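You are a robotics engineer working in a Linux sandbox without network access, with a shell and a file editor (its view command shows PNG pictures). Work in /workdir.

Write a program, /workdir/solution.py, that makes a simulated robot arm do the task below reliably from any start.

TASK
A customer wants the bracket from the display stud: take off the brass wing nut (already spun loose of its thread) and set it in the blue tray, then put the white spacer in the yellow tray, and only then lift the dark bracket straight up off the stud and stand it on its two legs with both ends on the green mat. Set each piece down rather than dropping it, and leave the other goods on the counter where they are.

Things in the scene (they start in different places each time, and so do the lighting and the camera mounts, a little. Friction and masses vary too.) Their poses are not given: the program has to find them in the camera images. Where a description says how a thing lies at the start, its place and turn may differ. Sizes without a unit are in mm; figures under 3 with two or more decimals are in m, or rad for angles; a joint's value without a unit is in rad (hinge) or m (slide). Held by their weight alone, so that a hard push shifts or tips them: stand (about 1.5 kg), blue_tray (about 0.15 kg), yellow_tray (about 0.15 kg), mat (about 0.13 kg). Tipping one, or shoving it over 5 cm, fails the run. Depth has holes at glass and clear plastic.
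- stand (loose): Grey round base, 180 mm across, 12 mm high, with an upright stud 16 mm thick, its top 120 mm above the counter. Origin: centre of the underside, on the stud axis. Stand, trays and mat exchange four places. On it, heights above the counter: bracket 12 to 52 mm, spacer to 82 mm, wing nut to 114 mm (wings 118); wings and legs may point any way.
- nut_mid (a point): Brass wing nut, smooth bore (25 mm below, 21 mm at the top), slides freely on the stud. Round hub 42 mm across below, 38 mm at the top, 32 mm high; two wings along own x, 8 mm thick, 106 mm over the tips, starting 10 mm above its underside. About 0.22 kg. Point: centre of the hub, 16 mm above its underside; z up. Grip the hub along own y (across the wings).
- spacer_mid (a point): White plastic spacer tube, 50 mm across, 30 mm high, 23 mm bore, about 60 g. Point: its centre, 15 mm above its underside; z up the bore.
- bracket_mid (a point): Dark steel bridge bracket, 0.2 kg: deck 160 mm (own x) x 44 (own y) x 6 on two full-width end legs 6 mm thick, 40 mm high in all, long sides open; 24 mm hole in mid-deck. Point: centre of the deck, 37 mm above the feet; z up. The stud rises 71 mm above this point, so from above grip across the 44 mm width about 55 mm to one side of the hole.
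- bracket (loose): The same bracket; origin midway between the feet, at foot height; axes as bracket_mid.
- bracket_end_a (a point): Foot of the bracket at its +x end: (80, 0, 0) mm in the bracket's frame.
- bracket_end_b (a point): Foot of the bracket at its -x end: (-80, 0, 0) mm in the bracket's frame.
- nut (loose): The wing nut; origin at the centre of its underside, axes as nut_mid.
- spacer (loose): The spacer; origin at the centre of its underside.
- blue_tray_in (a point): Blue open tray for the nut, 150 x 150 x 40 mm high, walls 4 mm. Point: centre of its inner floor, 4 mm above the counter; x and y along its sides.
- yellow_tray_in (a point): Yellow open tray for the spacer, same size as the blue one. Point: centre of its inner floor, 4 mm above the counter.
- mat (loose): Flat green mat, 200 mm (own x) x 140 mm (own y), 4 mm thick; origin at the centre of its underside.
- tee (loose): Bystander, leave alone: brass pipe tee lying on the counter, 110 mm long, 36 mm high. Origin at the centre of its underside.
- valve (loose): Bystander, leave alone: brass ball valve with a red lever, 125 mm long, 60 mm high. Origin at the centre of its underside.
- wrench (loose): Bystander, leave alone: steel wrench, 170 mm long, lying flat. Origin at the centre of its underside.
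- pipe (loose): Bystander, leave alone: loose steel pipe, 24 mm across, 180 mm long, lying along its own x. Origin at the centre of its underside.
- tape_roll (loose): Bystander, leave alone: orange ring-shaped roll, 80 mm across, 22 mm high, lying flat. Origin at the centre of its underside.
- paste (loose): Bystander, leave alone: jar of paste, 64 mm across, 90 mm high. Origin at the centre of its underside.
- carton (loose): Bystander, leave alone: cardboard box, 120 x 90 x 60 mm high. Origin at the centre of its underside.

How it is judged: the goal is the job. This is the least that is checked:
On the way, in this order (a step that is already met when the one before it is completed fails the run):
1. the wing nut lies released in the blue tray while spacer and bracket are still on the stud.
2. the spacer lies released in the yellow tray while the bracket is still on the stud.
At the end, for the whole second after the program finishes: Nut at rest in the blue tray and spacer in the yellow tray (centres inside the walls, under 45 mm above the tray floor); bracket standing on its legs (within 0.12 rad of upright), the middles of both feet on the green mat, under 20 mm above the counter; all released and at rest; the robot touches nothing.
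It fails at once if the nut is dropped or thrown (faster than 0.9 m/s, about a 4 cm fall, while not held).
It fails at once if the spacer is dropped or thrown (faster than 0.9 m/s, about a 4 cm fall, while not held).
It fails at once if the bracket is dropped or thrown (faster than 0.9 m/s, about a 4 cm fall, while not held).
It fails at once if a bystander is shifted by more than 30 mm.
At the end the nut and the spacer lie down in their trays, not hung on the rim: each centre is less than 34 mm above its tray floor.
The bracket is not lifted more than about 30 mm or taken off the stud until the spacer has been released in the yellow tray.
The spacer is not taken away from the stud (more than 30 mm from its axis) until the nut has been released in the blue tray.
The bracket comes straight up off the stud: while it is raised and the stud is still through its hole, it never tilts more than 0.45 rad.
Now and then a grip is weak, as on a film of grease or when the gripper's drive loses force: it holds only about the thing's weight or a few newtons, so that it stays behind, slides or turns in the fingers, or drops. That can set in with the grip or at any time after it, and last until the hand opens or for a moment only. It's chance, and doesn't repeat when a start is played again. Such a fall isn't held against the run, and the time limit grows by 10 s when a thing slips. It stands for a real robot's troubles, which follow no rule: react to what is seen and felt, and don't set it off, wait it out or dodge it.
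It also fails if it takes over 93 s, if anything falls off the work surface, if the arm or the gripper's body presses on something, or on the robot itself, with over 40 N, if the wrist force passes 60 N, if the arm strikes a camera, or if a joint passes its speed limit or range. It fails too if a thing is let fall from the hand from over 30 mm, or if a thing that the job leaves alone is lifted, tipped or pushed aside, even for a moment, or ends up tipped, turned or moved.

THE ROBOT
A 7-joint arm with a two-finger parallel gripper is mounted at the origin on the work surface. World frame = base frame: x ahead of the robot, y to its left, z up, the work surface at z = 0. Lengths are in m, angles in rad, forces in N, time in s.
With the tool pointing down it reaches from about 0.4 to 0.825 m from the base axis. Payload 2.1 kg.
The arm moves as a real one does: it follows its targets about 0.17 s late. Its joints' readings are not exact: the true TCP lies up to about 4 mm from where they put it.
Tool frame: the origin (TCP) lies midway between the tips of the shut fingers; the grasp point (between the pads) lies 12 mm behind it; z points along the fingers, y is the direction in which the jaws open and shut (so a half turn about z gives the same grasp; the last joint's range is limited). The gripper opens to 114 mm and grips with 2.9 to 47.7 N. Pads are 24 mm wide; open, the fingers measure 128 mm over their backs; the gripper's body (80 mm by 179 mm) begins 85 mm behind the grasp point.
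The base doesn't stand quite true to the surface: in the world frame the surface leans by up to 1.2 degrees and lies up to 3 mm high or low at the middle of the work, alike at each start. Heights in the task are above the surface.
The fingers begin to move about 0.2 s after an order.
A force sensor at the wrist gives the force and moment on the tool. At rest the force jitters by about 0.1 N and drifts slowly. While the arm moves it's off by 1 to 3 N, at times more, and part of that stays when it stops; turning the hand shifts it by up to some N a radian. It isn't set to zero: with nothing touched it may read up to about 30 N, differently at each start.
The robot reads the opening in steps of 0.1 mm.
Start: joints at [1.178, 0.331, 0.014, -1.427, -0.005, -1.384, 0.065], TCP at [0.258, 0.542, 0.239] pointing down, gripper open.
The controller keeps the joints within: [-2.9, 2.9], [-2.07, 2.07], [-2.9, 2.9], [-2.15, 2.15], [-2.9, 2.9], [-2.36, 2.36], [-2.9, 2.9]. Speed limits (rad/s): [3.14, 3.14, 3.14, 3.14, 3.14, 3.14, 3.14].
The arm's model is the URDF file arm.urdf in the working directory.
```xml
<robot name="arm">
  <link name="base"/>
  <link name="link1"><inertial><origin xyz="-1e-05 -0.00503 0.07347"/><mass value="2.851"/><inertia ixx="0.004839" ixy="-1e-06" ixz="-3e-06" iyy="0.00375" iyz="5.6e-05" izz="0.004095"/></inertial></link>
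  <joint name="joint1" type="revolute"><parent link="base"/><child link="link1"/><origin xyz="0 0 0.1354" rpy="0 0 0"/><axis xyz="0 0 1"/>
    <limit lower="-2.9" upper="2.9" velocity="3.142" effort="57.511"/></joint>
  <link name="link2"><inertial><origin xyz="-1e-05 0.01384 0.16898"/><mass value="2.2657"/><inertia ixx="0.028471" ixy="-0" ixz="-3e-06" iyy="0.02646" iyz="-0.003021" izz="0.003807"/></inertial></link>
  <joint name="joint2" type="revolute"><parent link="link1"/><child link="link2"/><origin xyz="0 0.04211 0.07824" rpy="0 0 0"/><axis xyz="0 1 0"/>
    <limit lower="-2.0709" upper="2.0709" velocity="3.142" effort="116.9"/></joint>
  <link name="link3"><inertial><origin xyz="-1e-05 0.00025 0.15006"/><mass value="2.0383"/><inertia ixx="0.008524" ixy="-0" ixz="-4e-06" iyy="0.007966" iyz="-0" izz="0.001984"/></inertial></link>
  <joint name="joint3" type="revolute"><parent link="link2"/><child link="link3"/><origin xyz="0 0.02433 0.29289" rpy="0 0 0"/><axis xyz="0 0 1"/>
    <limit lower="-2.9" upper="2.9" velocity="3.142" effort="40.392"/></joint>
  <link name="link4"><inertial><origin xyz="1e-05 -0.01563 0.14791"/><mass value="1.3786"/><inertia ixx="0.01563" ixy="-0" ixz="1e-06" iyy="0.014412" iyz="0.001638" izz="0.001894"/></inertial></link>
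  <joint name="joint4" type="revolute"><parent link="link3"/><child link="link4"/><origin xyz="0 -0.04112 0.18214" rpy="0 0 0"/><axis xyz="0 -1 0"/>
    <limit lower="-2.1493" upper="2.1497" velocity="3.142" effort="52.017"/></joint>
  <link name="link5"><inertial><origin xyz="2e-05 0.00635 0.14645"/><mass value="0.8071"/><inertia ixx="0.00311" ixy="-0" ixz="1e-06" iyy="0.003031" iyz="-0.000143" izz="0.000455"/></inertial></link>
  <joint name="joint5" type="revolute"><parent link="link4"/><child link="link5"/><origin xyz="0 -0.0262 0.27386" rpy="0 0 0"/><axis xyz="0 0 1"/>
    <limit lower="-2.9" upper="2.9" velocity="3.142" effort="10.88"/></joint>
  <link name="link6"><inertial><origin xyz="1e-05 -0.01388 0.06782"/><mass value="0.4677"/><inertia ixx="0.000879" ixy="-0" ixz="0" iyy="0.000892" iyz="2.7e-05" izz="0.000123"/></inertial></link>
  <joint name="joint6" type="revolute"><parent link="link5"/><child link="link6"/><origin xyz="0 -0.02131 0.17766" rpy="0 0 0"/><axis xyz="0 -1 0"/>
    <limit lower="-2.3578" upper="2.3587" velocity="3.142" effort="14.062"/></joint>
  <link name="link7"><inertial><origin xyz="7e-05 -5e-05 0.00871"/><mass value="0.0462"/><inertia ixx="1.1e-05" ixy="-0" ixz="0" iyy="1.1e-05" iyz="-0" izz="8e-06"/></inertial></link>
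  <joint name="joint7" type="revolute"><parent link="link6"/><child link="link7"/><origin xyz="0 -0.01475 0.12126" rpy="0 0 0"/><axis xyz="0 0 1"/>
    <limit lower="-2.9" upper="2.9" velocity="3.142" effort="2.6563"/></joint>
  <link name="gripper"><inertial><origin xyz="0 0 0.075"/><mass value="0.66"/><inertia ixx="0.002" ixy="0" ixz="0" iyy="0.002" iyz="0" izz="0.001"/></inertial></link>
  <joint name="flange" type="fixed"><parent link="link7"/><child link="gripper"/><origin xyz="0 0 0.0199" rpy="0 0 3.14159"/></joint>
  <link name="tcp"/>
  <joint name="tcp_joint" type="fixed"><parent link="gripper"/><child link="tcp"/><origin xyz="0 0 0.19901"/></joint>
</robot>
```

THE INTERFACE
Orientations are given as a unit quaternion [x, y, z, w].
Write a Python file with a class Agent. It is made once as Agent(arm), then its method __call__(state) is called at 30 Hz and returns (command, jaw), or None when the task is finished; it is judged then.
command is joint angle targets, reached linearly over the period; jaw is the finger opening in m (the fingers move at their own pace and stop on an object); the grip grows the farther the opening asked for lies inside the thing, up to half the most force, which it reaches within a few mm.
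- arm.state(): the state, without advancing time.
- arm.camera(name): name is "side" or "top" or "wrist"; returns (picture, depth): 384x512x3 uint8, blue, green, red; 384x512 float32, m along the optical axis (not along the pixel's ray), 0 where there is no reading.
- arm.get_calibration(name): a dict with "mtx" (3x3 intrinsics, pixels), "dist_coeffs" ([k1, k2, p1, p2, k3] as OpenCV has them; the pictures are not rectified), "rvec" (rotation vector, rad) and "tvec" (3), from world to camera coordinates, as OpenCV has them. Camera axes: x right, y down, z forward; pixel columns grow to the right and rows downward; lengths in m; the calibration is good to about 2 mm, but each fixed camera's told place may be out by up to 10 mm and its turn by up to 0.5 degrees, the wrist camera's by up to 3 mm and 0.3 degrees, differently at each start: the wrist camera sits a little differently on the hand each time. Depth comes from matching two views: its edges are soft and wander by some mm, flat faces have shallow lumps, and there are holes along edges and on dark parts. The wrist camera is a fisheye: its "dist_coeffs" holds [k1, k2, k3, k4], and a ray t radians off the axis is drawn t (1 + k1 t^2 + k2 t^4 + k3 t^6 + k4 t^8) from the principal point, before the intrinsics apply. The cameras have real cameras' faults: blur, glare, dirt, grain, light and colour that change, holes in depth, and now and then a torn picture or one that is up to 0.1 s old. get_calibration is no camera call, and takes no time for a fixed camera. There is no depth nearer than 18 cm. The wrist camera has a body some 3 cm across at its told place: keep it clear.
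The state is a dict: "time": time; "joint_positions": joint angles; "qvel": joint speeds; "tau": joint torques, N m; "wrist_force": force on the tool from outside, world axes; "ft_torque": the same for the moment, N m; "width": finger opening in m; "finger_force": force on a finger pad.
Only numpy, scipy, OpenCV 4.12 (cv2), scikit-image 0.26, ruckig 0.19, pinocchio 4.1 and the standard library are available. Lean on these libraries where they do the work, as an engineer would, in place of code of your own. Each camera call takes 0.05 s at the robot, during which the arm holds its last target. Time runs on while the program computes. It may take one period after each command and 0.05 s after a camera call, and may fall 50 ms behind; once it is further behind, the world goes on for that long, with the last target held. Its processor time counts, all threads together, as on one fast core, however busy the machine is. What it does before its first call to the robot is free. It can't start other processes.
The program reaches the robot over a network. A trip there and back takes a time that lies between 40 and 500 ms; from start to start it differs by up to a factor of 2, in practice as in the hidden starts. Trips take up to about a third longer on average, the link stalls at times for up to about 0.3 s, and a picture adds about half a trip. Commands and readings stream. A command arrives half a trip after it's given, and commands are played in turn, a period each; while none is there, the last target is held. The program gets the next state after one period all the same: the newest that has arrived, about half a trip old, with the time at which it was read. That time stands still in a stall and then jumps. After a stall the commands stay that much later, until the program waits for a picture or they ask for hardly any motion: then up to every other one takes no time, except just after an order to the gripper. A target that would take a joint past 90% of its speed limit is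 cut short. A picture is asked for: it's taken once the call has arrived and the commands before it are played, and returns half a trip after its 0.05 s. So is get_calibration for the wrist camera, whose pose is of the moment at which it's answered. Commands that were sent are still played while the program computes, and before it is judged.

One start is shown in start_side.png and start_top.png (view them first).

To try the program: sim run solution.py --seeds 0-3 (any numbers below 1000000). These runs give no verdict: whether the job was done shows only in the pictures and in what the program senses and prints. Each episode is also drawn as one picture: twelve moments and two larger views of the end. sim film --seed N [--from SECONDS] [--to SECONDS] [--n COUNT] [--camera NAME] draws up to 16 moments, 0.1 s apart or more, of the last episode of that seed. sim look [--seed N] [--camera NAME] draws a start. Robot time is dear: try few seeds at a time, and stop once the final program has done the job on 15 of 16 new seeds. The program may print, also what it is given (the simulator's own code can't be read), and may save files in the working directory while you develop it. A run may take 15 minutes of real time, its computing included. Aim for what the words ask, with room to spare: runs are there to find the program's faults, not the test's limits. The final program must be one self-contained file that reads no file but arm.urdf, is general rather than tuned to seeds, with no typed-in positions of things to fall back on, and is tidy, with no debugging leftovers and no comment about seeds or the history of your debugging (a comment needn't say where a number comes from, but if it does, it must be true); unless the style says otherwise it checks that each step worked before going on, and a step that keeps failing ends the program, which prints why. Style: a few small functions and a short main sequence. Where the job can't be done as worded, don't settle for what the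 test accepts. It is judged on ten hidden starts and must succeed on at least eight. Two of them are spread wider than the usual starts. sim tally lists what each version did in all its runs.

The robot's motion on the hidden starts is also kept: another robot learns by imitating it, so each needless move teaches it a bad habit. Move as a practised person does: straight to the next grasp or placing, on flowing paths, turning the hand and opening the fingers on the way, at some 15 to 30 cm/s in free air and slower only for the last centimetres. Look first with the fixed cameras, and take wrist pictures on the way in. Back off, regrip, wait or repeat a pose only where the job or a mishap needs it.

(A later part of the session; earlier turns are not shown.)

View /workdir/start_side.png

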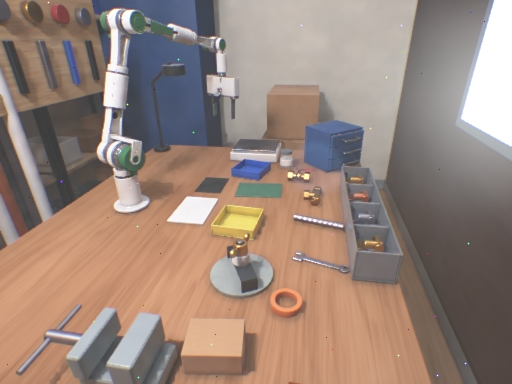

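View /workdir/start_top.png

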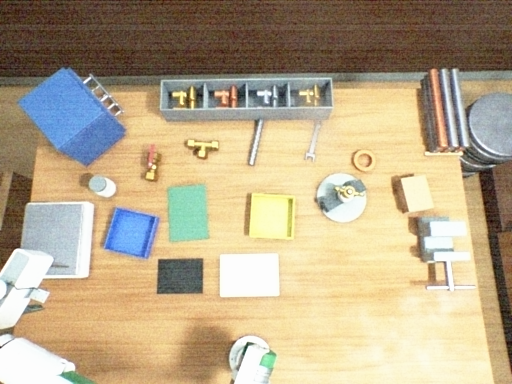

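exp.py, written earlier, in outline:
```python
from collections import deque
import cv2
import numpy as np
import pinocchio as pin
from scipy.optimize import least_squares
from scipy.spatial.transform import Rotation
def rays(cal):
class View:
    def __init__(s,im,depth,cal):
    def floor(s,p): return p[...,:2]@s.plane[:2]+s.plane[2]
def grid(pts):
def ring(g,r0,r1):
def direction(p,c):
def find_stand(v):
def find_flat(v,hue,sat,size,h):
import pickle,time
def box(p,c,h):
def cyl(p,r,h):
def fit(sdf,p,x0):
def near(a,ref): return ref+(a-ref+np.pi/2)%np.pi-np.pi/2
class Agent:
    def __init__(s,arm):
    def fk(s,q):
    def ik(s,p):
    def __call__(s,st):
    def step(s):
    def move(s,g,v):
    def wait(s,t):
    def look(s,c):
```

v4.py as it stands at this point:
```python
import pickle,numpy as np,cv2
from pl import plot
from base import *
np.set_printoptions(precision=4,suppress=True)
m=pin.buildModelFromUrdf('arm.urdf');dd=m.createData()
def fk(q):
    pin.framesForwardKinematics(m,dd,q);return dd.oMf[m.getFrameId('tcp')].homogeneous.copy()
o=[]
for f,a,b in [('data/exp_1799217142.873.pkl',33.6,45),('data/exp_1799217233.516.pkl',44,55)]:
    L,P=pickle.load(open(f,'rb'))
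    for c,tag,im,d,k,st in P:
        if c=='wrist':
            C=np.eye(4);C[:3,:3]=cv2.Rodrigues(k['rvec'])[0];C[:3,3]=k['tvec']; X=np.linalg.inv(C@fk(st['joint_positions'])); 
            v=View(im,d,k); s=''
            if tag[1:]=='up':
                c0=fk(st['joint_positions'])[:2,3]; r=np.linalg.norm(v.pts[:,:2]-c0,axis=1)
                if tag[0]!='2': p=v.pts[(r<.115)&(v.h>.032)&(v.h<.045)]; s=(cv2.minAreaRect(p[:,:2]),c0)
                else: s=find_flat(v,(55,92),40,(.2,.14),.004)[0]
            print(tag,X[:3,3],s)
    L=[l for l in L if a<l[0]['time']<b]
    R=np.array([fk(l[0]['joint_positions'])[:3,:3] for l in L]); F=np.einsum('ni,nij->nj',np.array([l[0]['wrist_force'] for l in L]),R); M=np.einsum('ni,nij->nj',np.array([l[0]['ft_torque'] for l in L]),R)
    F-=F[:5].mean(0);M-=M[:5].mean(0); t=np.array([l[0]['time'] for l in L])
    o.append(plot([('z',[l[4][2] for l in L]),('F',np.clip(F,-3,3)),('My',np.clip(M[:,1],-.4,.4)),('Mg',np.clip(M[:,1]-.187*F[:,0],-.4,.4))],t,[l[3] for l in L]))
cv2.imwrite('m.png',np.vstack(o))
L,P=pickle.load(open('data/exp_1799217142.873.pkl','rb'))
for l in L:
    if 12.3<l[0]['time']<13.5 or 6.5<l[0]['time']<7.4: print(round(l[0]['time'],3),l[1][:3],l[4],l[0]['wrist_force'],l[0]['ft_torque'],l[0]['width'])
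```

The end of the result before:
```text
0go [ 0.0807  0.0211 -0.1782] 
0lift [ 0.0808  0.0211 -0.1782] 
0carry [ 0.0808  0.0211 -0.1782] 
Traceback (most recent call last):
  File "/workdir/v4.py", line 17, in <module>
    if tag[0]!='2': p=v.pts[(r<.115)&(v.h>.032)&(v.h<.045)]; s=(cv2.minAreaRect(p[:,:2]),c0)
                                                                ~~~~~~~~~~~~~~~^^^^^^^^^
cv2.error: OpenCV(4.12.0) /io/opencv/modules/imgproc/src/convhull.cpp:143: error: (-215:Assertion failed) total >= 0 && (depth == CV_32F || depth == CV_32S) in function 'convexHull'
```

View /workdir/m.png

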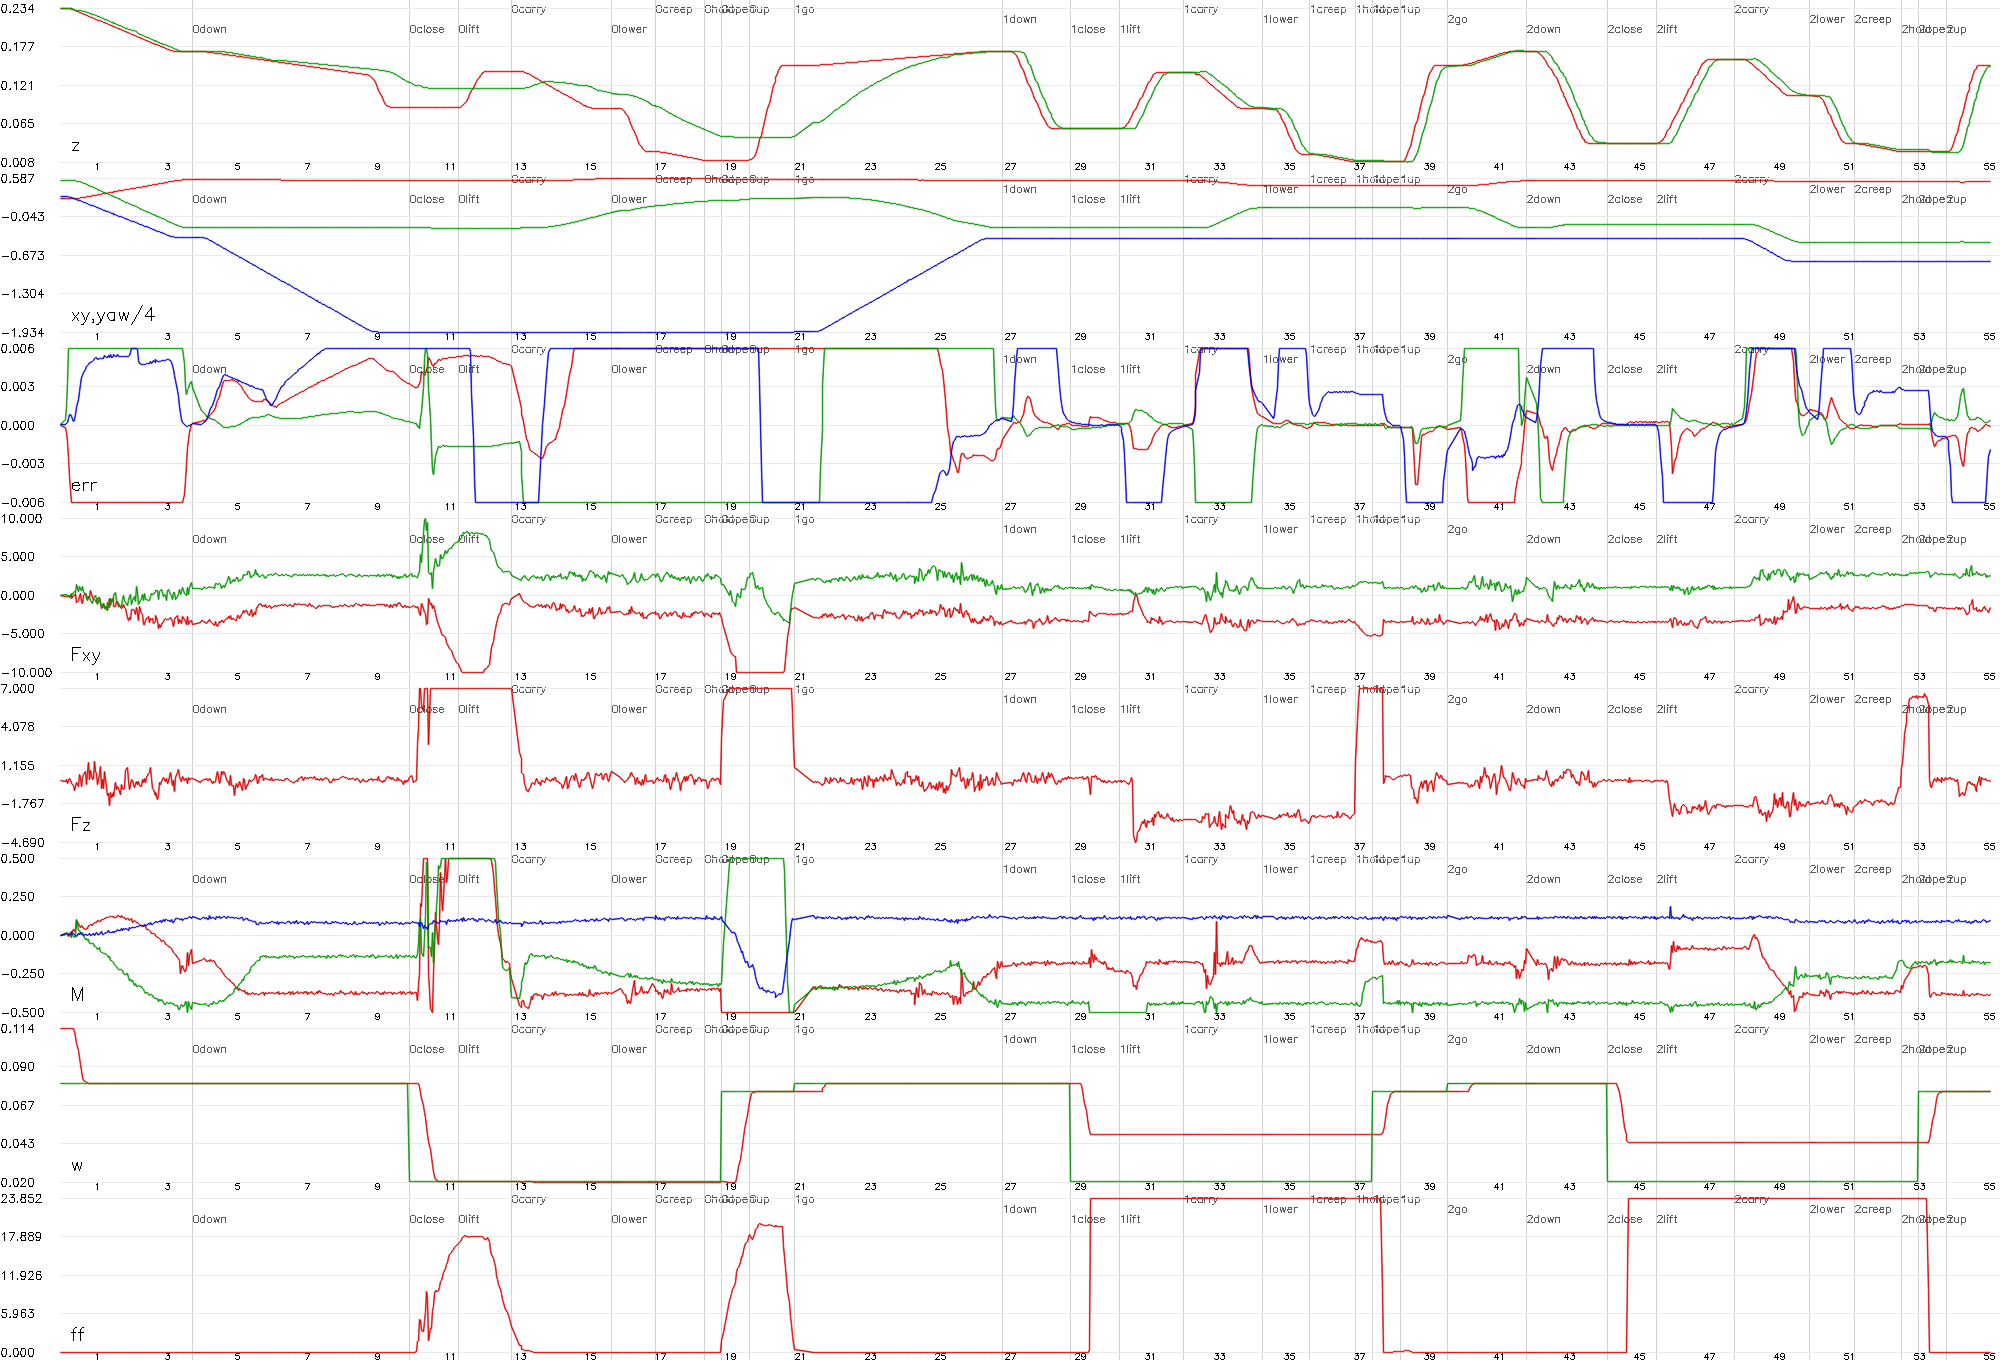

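```bash
cd /workdir; sed -i "s/minAreaRect(p\[:,:2\])/minAreaRect(p[:,:2].astype('f4').copy())/" v4.py; python3 v4.py
```

View /workdir/m.png

```text
0go [ 0.0807  0.0211 -0.1782] 
0lift [ 0.0808  0.0211 -0.1782] 
0carry [ 0.0808  0.0211 -0.1782] 
0up [ 0.0807  0.0211 -0.1781] (((0.47251084446907043, -0.475799560546875), (0.1931825429201126, 0.187062069773674), 86.4666748046875), array([ 0.4903, -0.4594]))
1go [ 0.0807  0.0211 -0.1782] 
1lift [ 0.0808  0.0211 -0.1782] 
1carry [ 0.0807  0.0211 -0.1782] 
1up [ 0.0807  0.0211 -0.1781] (((0.5937390327453613, 0.0958712249994278), (0.19208784401416779, 0.18079376220703125), 2.0574543476104736), array([0.6075, 0.1096]))
2go [ 0.0807  0.0212 -0.1782] 
2lift [ 0.0807  0.0211 -0.1782] 
2carry [ 0.0807  0.0211 -0.1782] 
2up [ 0.0808  0.0211 -0.1781] (9,)
0go [ 0.0807  0.0211 -0.1782] 
0lift [ 0.0806  0.0211 -0.1781] 
0carry [ 0.0807  0.0211 -0.1782] 
0up [ 0.0807  0.0211 -0.1782] (((0.5816962718963623, 0.2654479444026947), (0.17874141037464142, 0.2228432148694992), 1.9811301231384277), array([0.5591, 0.2681]))
1go [ 0.0808  0.0211 -0.1781] 
1lift [ 0.0807  0.0211 -0.1781] 
1carry [ 0.0807  0.0211 -0.1782] 
1up [ 0.0807  0.0211 -0.1782] (((0.4683833122253418, 0.10420219600200653), (0.16084736585617065, 0.18175920844078064), 82.52239227294922), array([0.4629, 0.0964]))
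2go [ 0.0807  0.0211 -0.1782] 
2lift [ 0.0807  0.0211 -0.1782] 
2carry [ 0.0807  0.0212 -0.1782] 
2up [ 0.0807  0.0211 -0.1781] (0.007899131774902368, (0.47782671451568604, -0.4619704782962799), 0.1948678344488144, 0.13723303377628326, np.float64(0.06186914780158096))
6.525 [ 0.5388 -0.1725  0.0906] [ 0.5388 -0.1726  0.0906] [  1.6596 -10.5313  -4.3708] [-0.1326 -0.0197 -0.1443] 0.040221
6.55 [ 0.5388 -0.1725  0.0906] [ 0.5388 -0.1726  0.0906] [  1.6366 -10.3875  -4.3642] [-0.12   -0.0236 -0.1374] 0.040221
6.592 [ 0.5388 -0.1725  0.0908] [ 0.5388 -0.1726  0.0906] [  1.6453 -10.426   -4.3944] [-0.1214 -0.0275 -0.1402] 0.040221
6.617 [ 0.5388 -0.1725  0.0911] [ 0.5388 -0.1726  0.0906] [  1.5889 -10.4645  -4.3606] [-0.1315 -0.0209 -0.1427] 0.040221
6.65 [ 0.5388 -0.1725  0.0918] [ 0.5388 -0.1726  0.0906] [  1.5715 -10.4272  -4.3782] [-0.1267 -0.0265 -0.1373] 0.040221
6.692 [ 0.5388 -0.1725  0.093 ] [ 0.5387 -0.1726  0.0906] [  1.5436 -10.3616  -4.1991] [-0.1267 -0.0144 -0.1393] 0.040221
6.717 [ 0.5388 -0.1725  0.0946] [ 0.5387 -0.1726  0.0906] [  1.5929 -10.4482  -4.3787] [-0.1266 -0.0198 -0.1472] 0.040221
6.75 [ 0.5388 -0.1725  0.0968] [ 0.5387 -0.1726  0.0906] [  1.7083 -10.364   -4.3483] [-0.1292 -0.0201 -0.1472] 0.040221
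6.792 [ 0.5388 -0.1725  0.0994] [ 0.5385 -0.1725  0.0906] [  1.6661 -10.3821  -4.5174] [-0.1242 -0.0225 -0.153 ] 0.040221
6.825 [ 0.5388 -0.1725  0.1024] [ 0.5383 -0.1725  0.0906] [  1.6689 -10.3151  -4.5061] [-0.135  -0.0593 -0.1431] 0.040221
6.858 [ 0.5388 -0.1725  0.1055] [ 0.5382 -0.1725  0.0906] [  2.5562 -10.3483  -4.9575] [-0.1693 -0.1909 -0.1409] 0.040221
6.883 [ 0.5388 -0.1725  0.1088] [ 0.5381 -0.1724  0.0906] [  3.3847 -10.7377  -5.5369] [-0.2294 -0.3512 -0.1505] 0.040221
6.925 [ 0.5388 -0.1725  0.1121] [ 0.538  -0.1724  0.0909] [  4.356  -11.492   -7.9069] [-0.3938 -0.6151 -0.2059] 0.040221
6.958 [ 0.5388 -0.1725  0.1154] [ 0.5378 -0.1724  0.0919] [  4.5548 -11.3064  -7.8829] [-0.3742 -0.6713 -0.144 ] 0.040221
6.992 [ 0.5388 -0.1725  0.1188] [ 0.5375 -0.1723  0.0939] [  4.4858 -11.4191  -7.8019] [-0.3279 -0.5642 -0.151 ] 0.040221
7.025 [ 0.5388 -0.1725  0.1221] [ 0.5371 -0.1722  0.0964] [  3.7832 -11.2527  -7.4213] [-0.3031 -0.464  -0.1568] 0.040221
7.058 [ 0.5388 -0.1725  0.1254] [ 0.537  -0.1721  0.0994] [  3.564  -11.1076  -7.4594] [-0.26   -0.3788 -0.1394] 0.040221
7.092 [ 0.5388 -0.1725  0.1287] [ 0.5369 -0.172   0.1026] [  2.8568 -10.6157  -7.0409] [-0.2263 -0.2862 -0.1473] 0.040221
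7.117 [ 0.5388 -0.1725  0.1318] [ 0.5368 -0.1719  0.1051] [ 2.0593 -9.8025 -6.5024] [-0.1921 -0.2082 -0.1452] 0.040221
7.158 [ 0.5388 -0.1725  0.1348] [ 0.5366 -0.1718  0.1094] [ 1.5796 -9.5546 -6.8654] [-0.146  -0.0832 -0.1386] 0.040221
7.192 [ 0.5388 -0.1725  0.1374] [ 0.5364 -0.1718  0.1128] [ 1.1311 -9.9893 -6.9418] [-0.1317  0.0111 -0.1327] 0.040221
7.225 [ 0.5388 -0.1725  0.1395] [ 0.5364 -0.1717  0.1163] [  0.9401 -10.5398  -7.2933] [-0.0991  0.0606 -0.1377] 0.040221
7.25 [ 0.5388 -0.1725  0.1412] [ 0.5364 -0.1717  0.1189] [  1.0439 -10.2658  -6.8738] [-0.1061  0.0744 -0.1317] 0.040221
7.292 [ 0.5388 -0.1725  0.1424] [ 0.5367 -0.1718  0.1233] [  1.1233 -10.9273  -6.7895] [-0.1042  0.0778 -0.1381] 0.040221
7.325 [ 0.5388 -0.1725  0.1431] [ 0.5371 -0.1719  0.1267] [  0.8428 -10.6897  -6.338 ] [-0.1211  0.0649 -0.1427] 0.040221
7.35 [ 0.5388 -0.1725  0.1434] [ 0.5374 -0.172   0.1292] [  0.5198 -10.5085  -6.2515] [-0.1092  0.0725 -0.1368] 0.040221
7.392 [ 0.5388 -0.1725  0.1436] [ 0.5379 -0.1721  0.1329] [  0.9525 -10.6213  -6.4582] [-0.1052  0.0551 -0.1353] 0.040221
12.317 [ 0.4906 -0.4595  0.0108] [ 0.4907 -0.4594  0.0133] [  1.1962 -10.264   -6.3199] [-0.0965  0.0583 -0.1424] 0.040221
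12.358 [ 0.4906 -0.4595  0.0105] [ 0.4907 -0.4594  0.0128] [  1.2514 -10.1625  -6.2903] [-0.095   0.057  -0.1439] 0.040221
12.392 [ 0.4906 -0.4595  0.0101] [ 0.4907 -0.4594  0.0125] [  1.3432 -10.3442  -6.3218] [-0.091   0.0821 -0.1411] 0.040221
12.425 [ 0.4906 -0.4595  0.0098] [ 0.4907 -0.4594  0.0122] [  1.1138 -10.3009  -6.1   ] [-0.0959  0.0634 -0.1388] 0.040221
12.45 [ 0.4906 -0.4595  0.0095] [ 0.4907 -0.4594  0.0119] [  1.2118 -10.2344  -6.0684] [-0.0999  0.0713 -0.1385] 0.040221
12.492 [ 0.4906 -0.4595  0.0091] [ 0.4907 -0.4594  0.0115] [  1.0485 -10.1573  -6.0101] [-0.0953  0.0651 -0.1307] 0.040221
12.525 [ 0.4906 -0.4595  0.0088] [ 0.4907 -0.4594  0.0112] [  1.0671 -10.2024  -6.0517] [-0.0891  0.0621 -0.1338] 0.040221
12.558 [ 0.4906 -0.4595  0.0085] [ 0.4907 -0.4594  0.0108] [  1.34   -10.1664  -5.661 ] [-0.0896  0.07   -0.14  ] 0.040221
12.592 [ 0.4906 -0.4595  0.0081] [ 0.4907 -0.4595  0.0108] [ 1.1091 -9.6629 -4.2602] [-0.0224  0.1196 -0.1409] 0.040221
12.625 [ 0.4906 -0.4595  0.0081] [ 0.4907 -0.4595  0.0108] [ 0.8058 -9.4843 -2.6618] [ 0.058   0.1717 -0.1412] 0.040221
12.658 [ 0.4906 -0.4595  0.0081] [ 0.4908 -0.4596  0.0107] [ 0.4556 -9.3965 -1.9055] [ 0.0771  0.2201 -0.1489] 0.040221
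12.683 [ 0.4906 -0.4595  0.0081] [ 0.4909 -0.4597  0.0107] [ 0.4968 -9.3047 -1.0754] [ 0.1181  0.2337 -0.1491] 0.040221
12.725 [ 0.4906 -0.4595  0.0081] [ 0.491  -0.4598  0.0107] [ 0.2202 -9.1503  0.2371] [ 0.1761  0.2819 -0.1391] 0.040221
12.758 [ 0.4906 -0.4595  0.0081] [ 0.4911 -0.4599  0.0107] [ 0.0413 -8.7788  1.3021] [ 0.227   0.3083 -0.1354] 0.040221
12.792 [ 0.4906 -0.4595  0.0081] [ 0.4911 -0.4601  0.0107] [ 0.046  -8.7378  1.9241] [ 0.267   0.3151 -0.1443] 0.040221
12.825 [ 0.4906 -0.4595  0.0081] [ 0.4912 -0.4602  0.0106] [ 0.1013 -8.6283  2.1916] [ 0.2624  0.3187 -0.1328] 0.040221
12.858 [ 0.4906 -0.4595  0.0081] [ 0.4912 -0.4602  0.0106] [ 0.0775 -8.654   2.2351] [ 0.2684  0.3249 -0.1348] 0.040221
12.892 [ 0.4906 -0.4595  0.0081] [ 0.4912 -0.4602  0.0106] [ 0.2236 -8.6667  2.2151] [ 0.2869  0.3345 -0.1493] 0.040221
12.917 [ 0.4906 -0.4595  0.0081] [ 0.4912 -0.4602  0.0106] [ 0.1163 -8.6093  2.4293] [ 0.2733  0.3247 -0.1292] 0.040221
12.958 [ 0.4906 -0.4595  0.0081] [ 0.4912 -0.4603  0.0106] [ 0.1755 -8.649   2.3163] [ 0.2809  0.3235 -0.1413] 0.040221
12.992 [ 0.4906 -0.4595  0.0081] [ 0.4912 -0.4603  0.0106] [ 0.1891 -8.5779  2.3195] [ 0.2922  0.3324 -0.1294] 0.040221
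13.025 [ 0.4906 -0.4595  0.0081] [ 0.4912 -0.4603  0.0106] [ 0.0338 -8.5483  2.3405] [ 0.2933  0.3352 -0.1413] 0.040221
13.058 [ 0.4906 -0.4595  0.0081] [ 0.4912 -0.4603  0.0106] [ 0.0172 -8.6546  2.3277] [ 0.2835  0.333  -0.1398] 0.040221
13.092 [ 0.4906 -0.4595  0.0081] [ 0.4912 -0.4603  0.0106] [ 0.1722 -8.5242  2.2334] [ 0.311   0.3371 -0.1368] 0.040221
13.117 [ 0.4906 -0.4595  0.0081] [ 0.4912 -0.4603  0.0106] [ 0.1786 -8.5839  2.3286] [ 0.2997  0.3361 -0.1425] 0.040221
13.158 [ 0.4906 -0.4595  0.0081] [ 0.4912 -0.4603  0.0107] [ 0.0153 -8.637   2.3077] [ 0.2947  0.3417 -0.1397] 0.040221
13.183 [ 0.4906 -0.4595  0.0081] [ 0.4912 -0.4603  0.0106] [ 0.1124 -8.5575  2.3278] [ 0.2978  0.3434 -0.1318] 0.040221
13.225 [ 0.4906 -0.4595  0.0081] [ 0.4912 -0.4603  0.0106] [ 0.0651 -8.5999  2.2481] [ 0.2948  0.3486 -0.1483] 0.040221
13.258 [ 0.4906 -0.4595  0.0081] [ 0.4912 -0.4603  0.0106] [ 0.0468 -8.5483  2.3207] [ 0.2889  0.336  -0.1372] 0.040221
13.292 [ 0.4906 -0.4595  0.0081] [ 0.4912 -0.4603  0.0106] [ 0.0386 -8.5487  2.3566] [ 0.2918  0.3369 -0.1343] 0.040221
13.325 [ 0.4906 -0.4595  0.0081] [ 0.4912 -0.4603  0.0106] [ 0.1587 -8.5682  2.2744] [ 0.2921  0.3401 -0.1403] 0.040221
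13.35 [ 0.4906 -0.4595  0.0081] [ 0.4912 -0.4603  0.0106] [ 0.1485 -8.5057  2.376 ] [ 0.2988  0.3343 -0.1393] 0.040221
13.392 [ 0.4906 -0.4595  0.0081] [ 0.4913 -0.4603  0.0106] [-0.1013 -8.5788 -0.8098] [ 0.1693  0.2994 -0.1438] 0.041202
13.425 [ 0.4906 -0.4595  0.0081] [ 0.4919 -0.4609  0.0098] [  1.2915 -10.4032  -4.6792] [-0.0902  0.06   -0.1321] 0.043927
13.458 [ 0.4906 -0.4595  0.0081] [ 0.4923 -0.4612  0.0089] [  1.1444 -10.4852  -4.6716] [-0.1156  0.0695 -0.1422] 0.047633
13.492 [ 0.4906 -0.4595  0.0081] [ 0.4925 -0.4612  0.0084] [  1.1134 -10.1542  -4.5818] [-0.0927  0.0523 -0.1276] 0.051666000000000004
```

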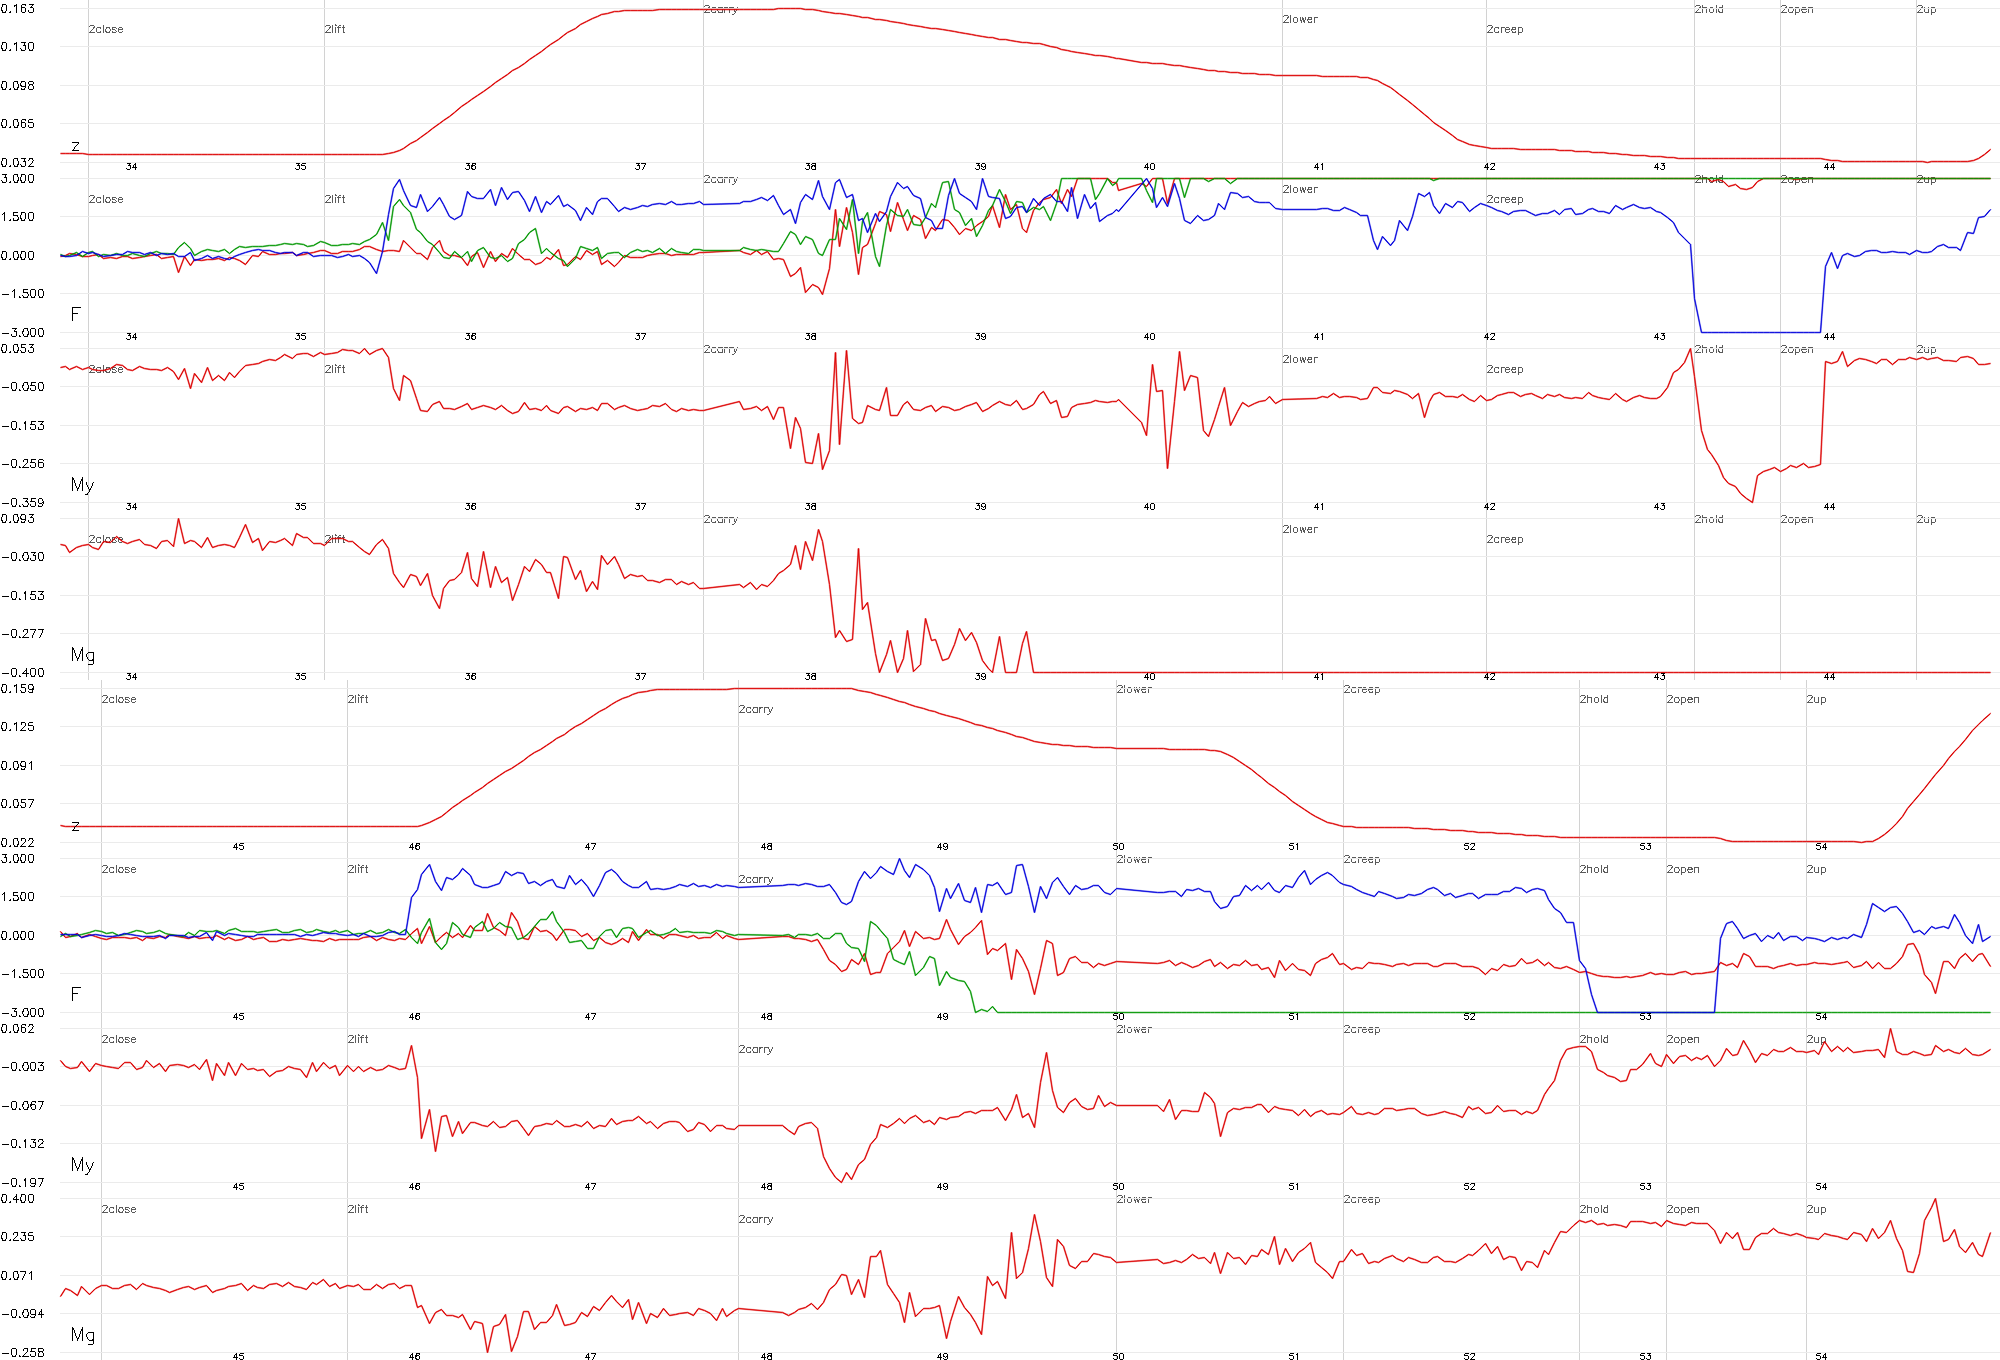

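```bash
cd /workdir; mkdir -p looks; for s in $(seq 10 33); do p=$(sim look --seed $s --camera top | awk '{print $2}'); cp $p looks/$s.png; done; python3 -c "
import cv2,numpy as np
a=[cv2.imread(f'looks/{i}.png')[60:330] for i in range(10,34)]
cv2.imwrite('m.png',np.vstack([np.hstack(a[i:i+4]) for i in range(0,24,4)]))
import exp
A=exp.Agent(None); 
for z in (.01,.1,.175,.23):
  A.q=np.array([1.178, 0.331, 0.014, -1.427, -0.005, -1.384, 0.065]); o=[]
  for r in (.6,.5,.45,.42,.4,.38,.35,.5,.6,.7,.8,.82):
    for _ in range(5): A.q=A.ik(np.array([r*.5,r*.866,z,1.]))
    o.append((r,round(float(A.q[3]),2),round(float(A.q[5]),2)))
  print(z,o,A.q.round(2))
"; sim tally
```

View /workdir/m.png

```text
0.01 [(0.6, -1.7, -0.92), (0.5, -1.96, -0.82), (0.45, -2.08, -0.78), (0.42, -2.15, -0.76), (0.4, -2.2, -0.75), (0.38, -2.25, -0.74), (0.35, -2.31, -0.73), (0.5, -1.96, -0.82), (0.6, -1.69, -0.92), (0.7, -1.39, -1.05), (0.8, -1.01, -1.22), (0.82, -0.92, -1.26)] [ 1.09  0.96  0.   -0.92 -0.   -1.26  0.09]
0.1 [(0.6, -1.62, -1.1), (0.5, -1.88, -1.02), (0.45, -2.0, -1.0), (0.42, -2.07, -0.99), (0.4, -2.11, -0.99), (0.38, -2.15, -0.99), (0.35, -2.21, -0.99), (0.5, -1.88, -1.02), (0.6, -1.62, -1.1), (0.7, -1.31, -1.21), (0.8, -0.92, -1.38), (0.82, -0.82, -1.42)] [ 1.09  0.9   0.   -0.82 -0.   -1.42  0.09]
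0.175 [(0.6, -1.53, -1.25), (0.5, -1.78, -1.19), (0.45, -1.9, -1.18), (0.42, -1.96, -1.18), (0.4, -2.0, -1.18), (0.38, -2.04, -1.18), (0.35, -2.1, -1.19), (0.5, -1.78, -1.19), (0.6, -1.52, -1.25), (0.7, -1.21, -1.35), (0.8, -0.8, -1.52), (0.82, -0.68, -1.57)] [ 1.09  0.88  0.   -0.68 -0.   -1.57  0.09]
0.23 [(0.6, -1.44, -1.37), (0.5, -1.7, -1.31), (0.45, -1.81, -1.31), (0.42, -1.87, -1.31), (0.4, -1.91, -1.31), (0.38, -1.95, -1.31), (0.35, -2.01, -1.32), (0.5, -1.7, -1.31), (0.6, -1.44, -1.37), (0.7, -1.12, -1.47), (0.8, -0.67, -1.65), (0.82, -0.54, -1.71)] [ 1.09  0.9   0.   -0.54 -0.   -1.71  0.09]
version 1, cap.py: 4 runs, on seeds 0-3; peak wrist force 0 N, highest fall 0 mm, largest shift of a thing to be left alone 0 mm
version 2, exp.py: 2 runs, on seeds 1-2; peak wrist force 42 N, highest fall 1 mm, largest shift of a thing to be left alone 0 mm
The program as it stands hasn't run.
```

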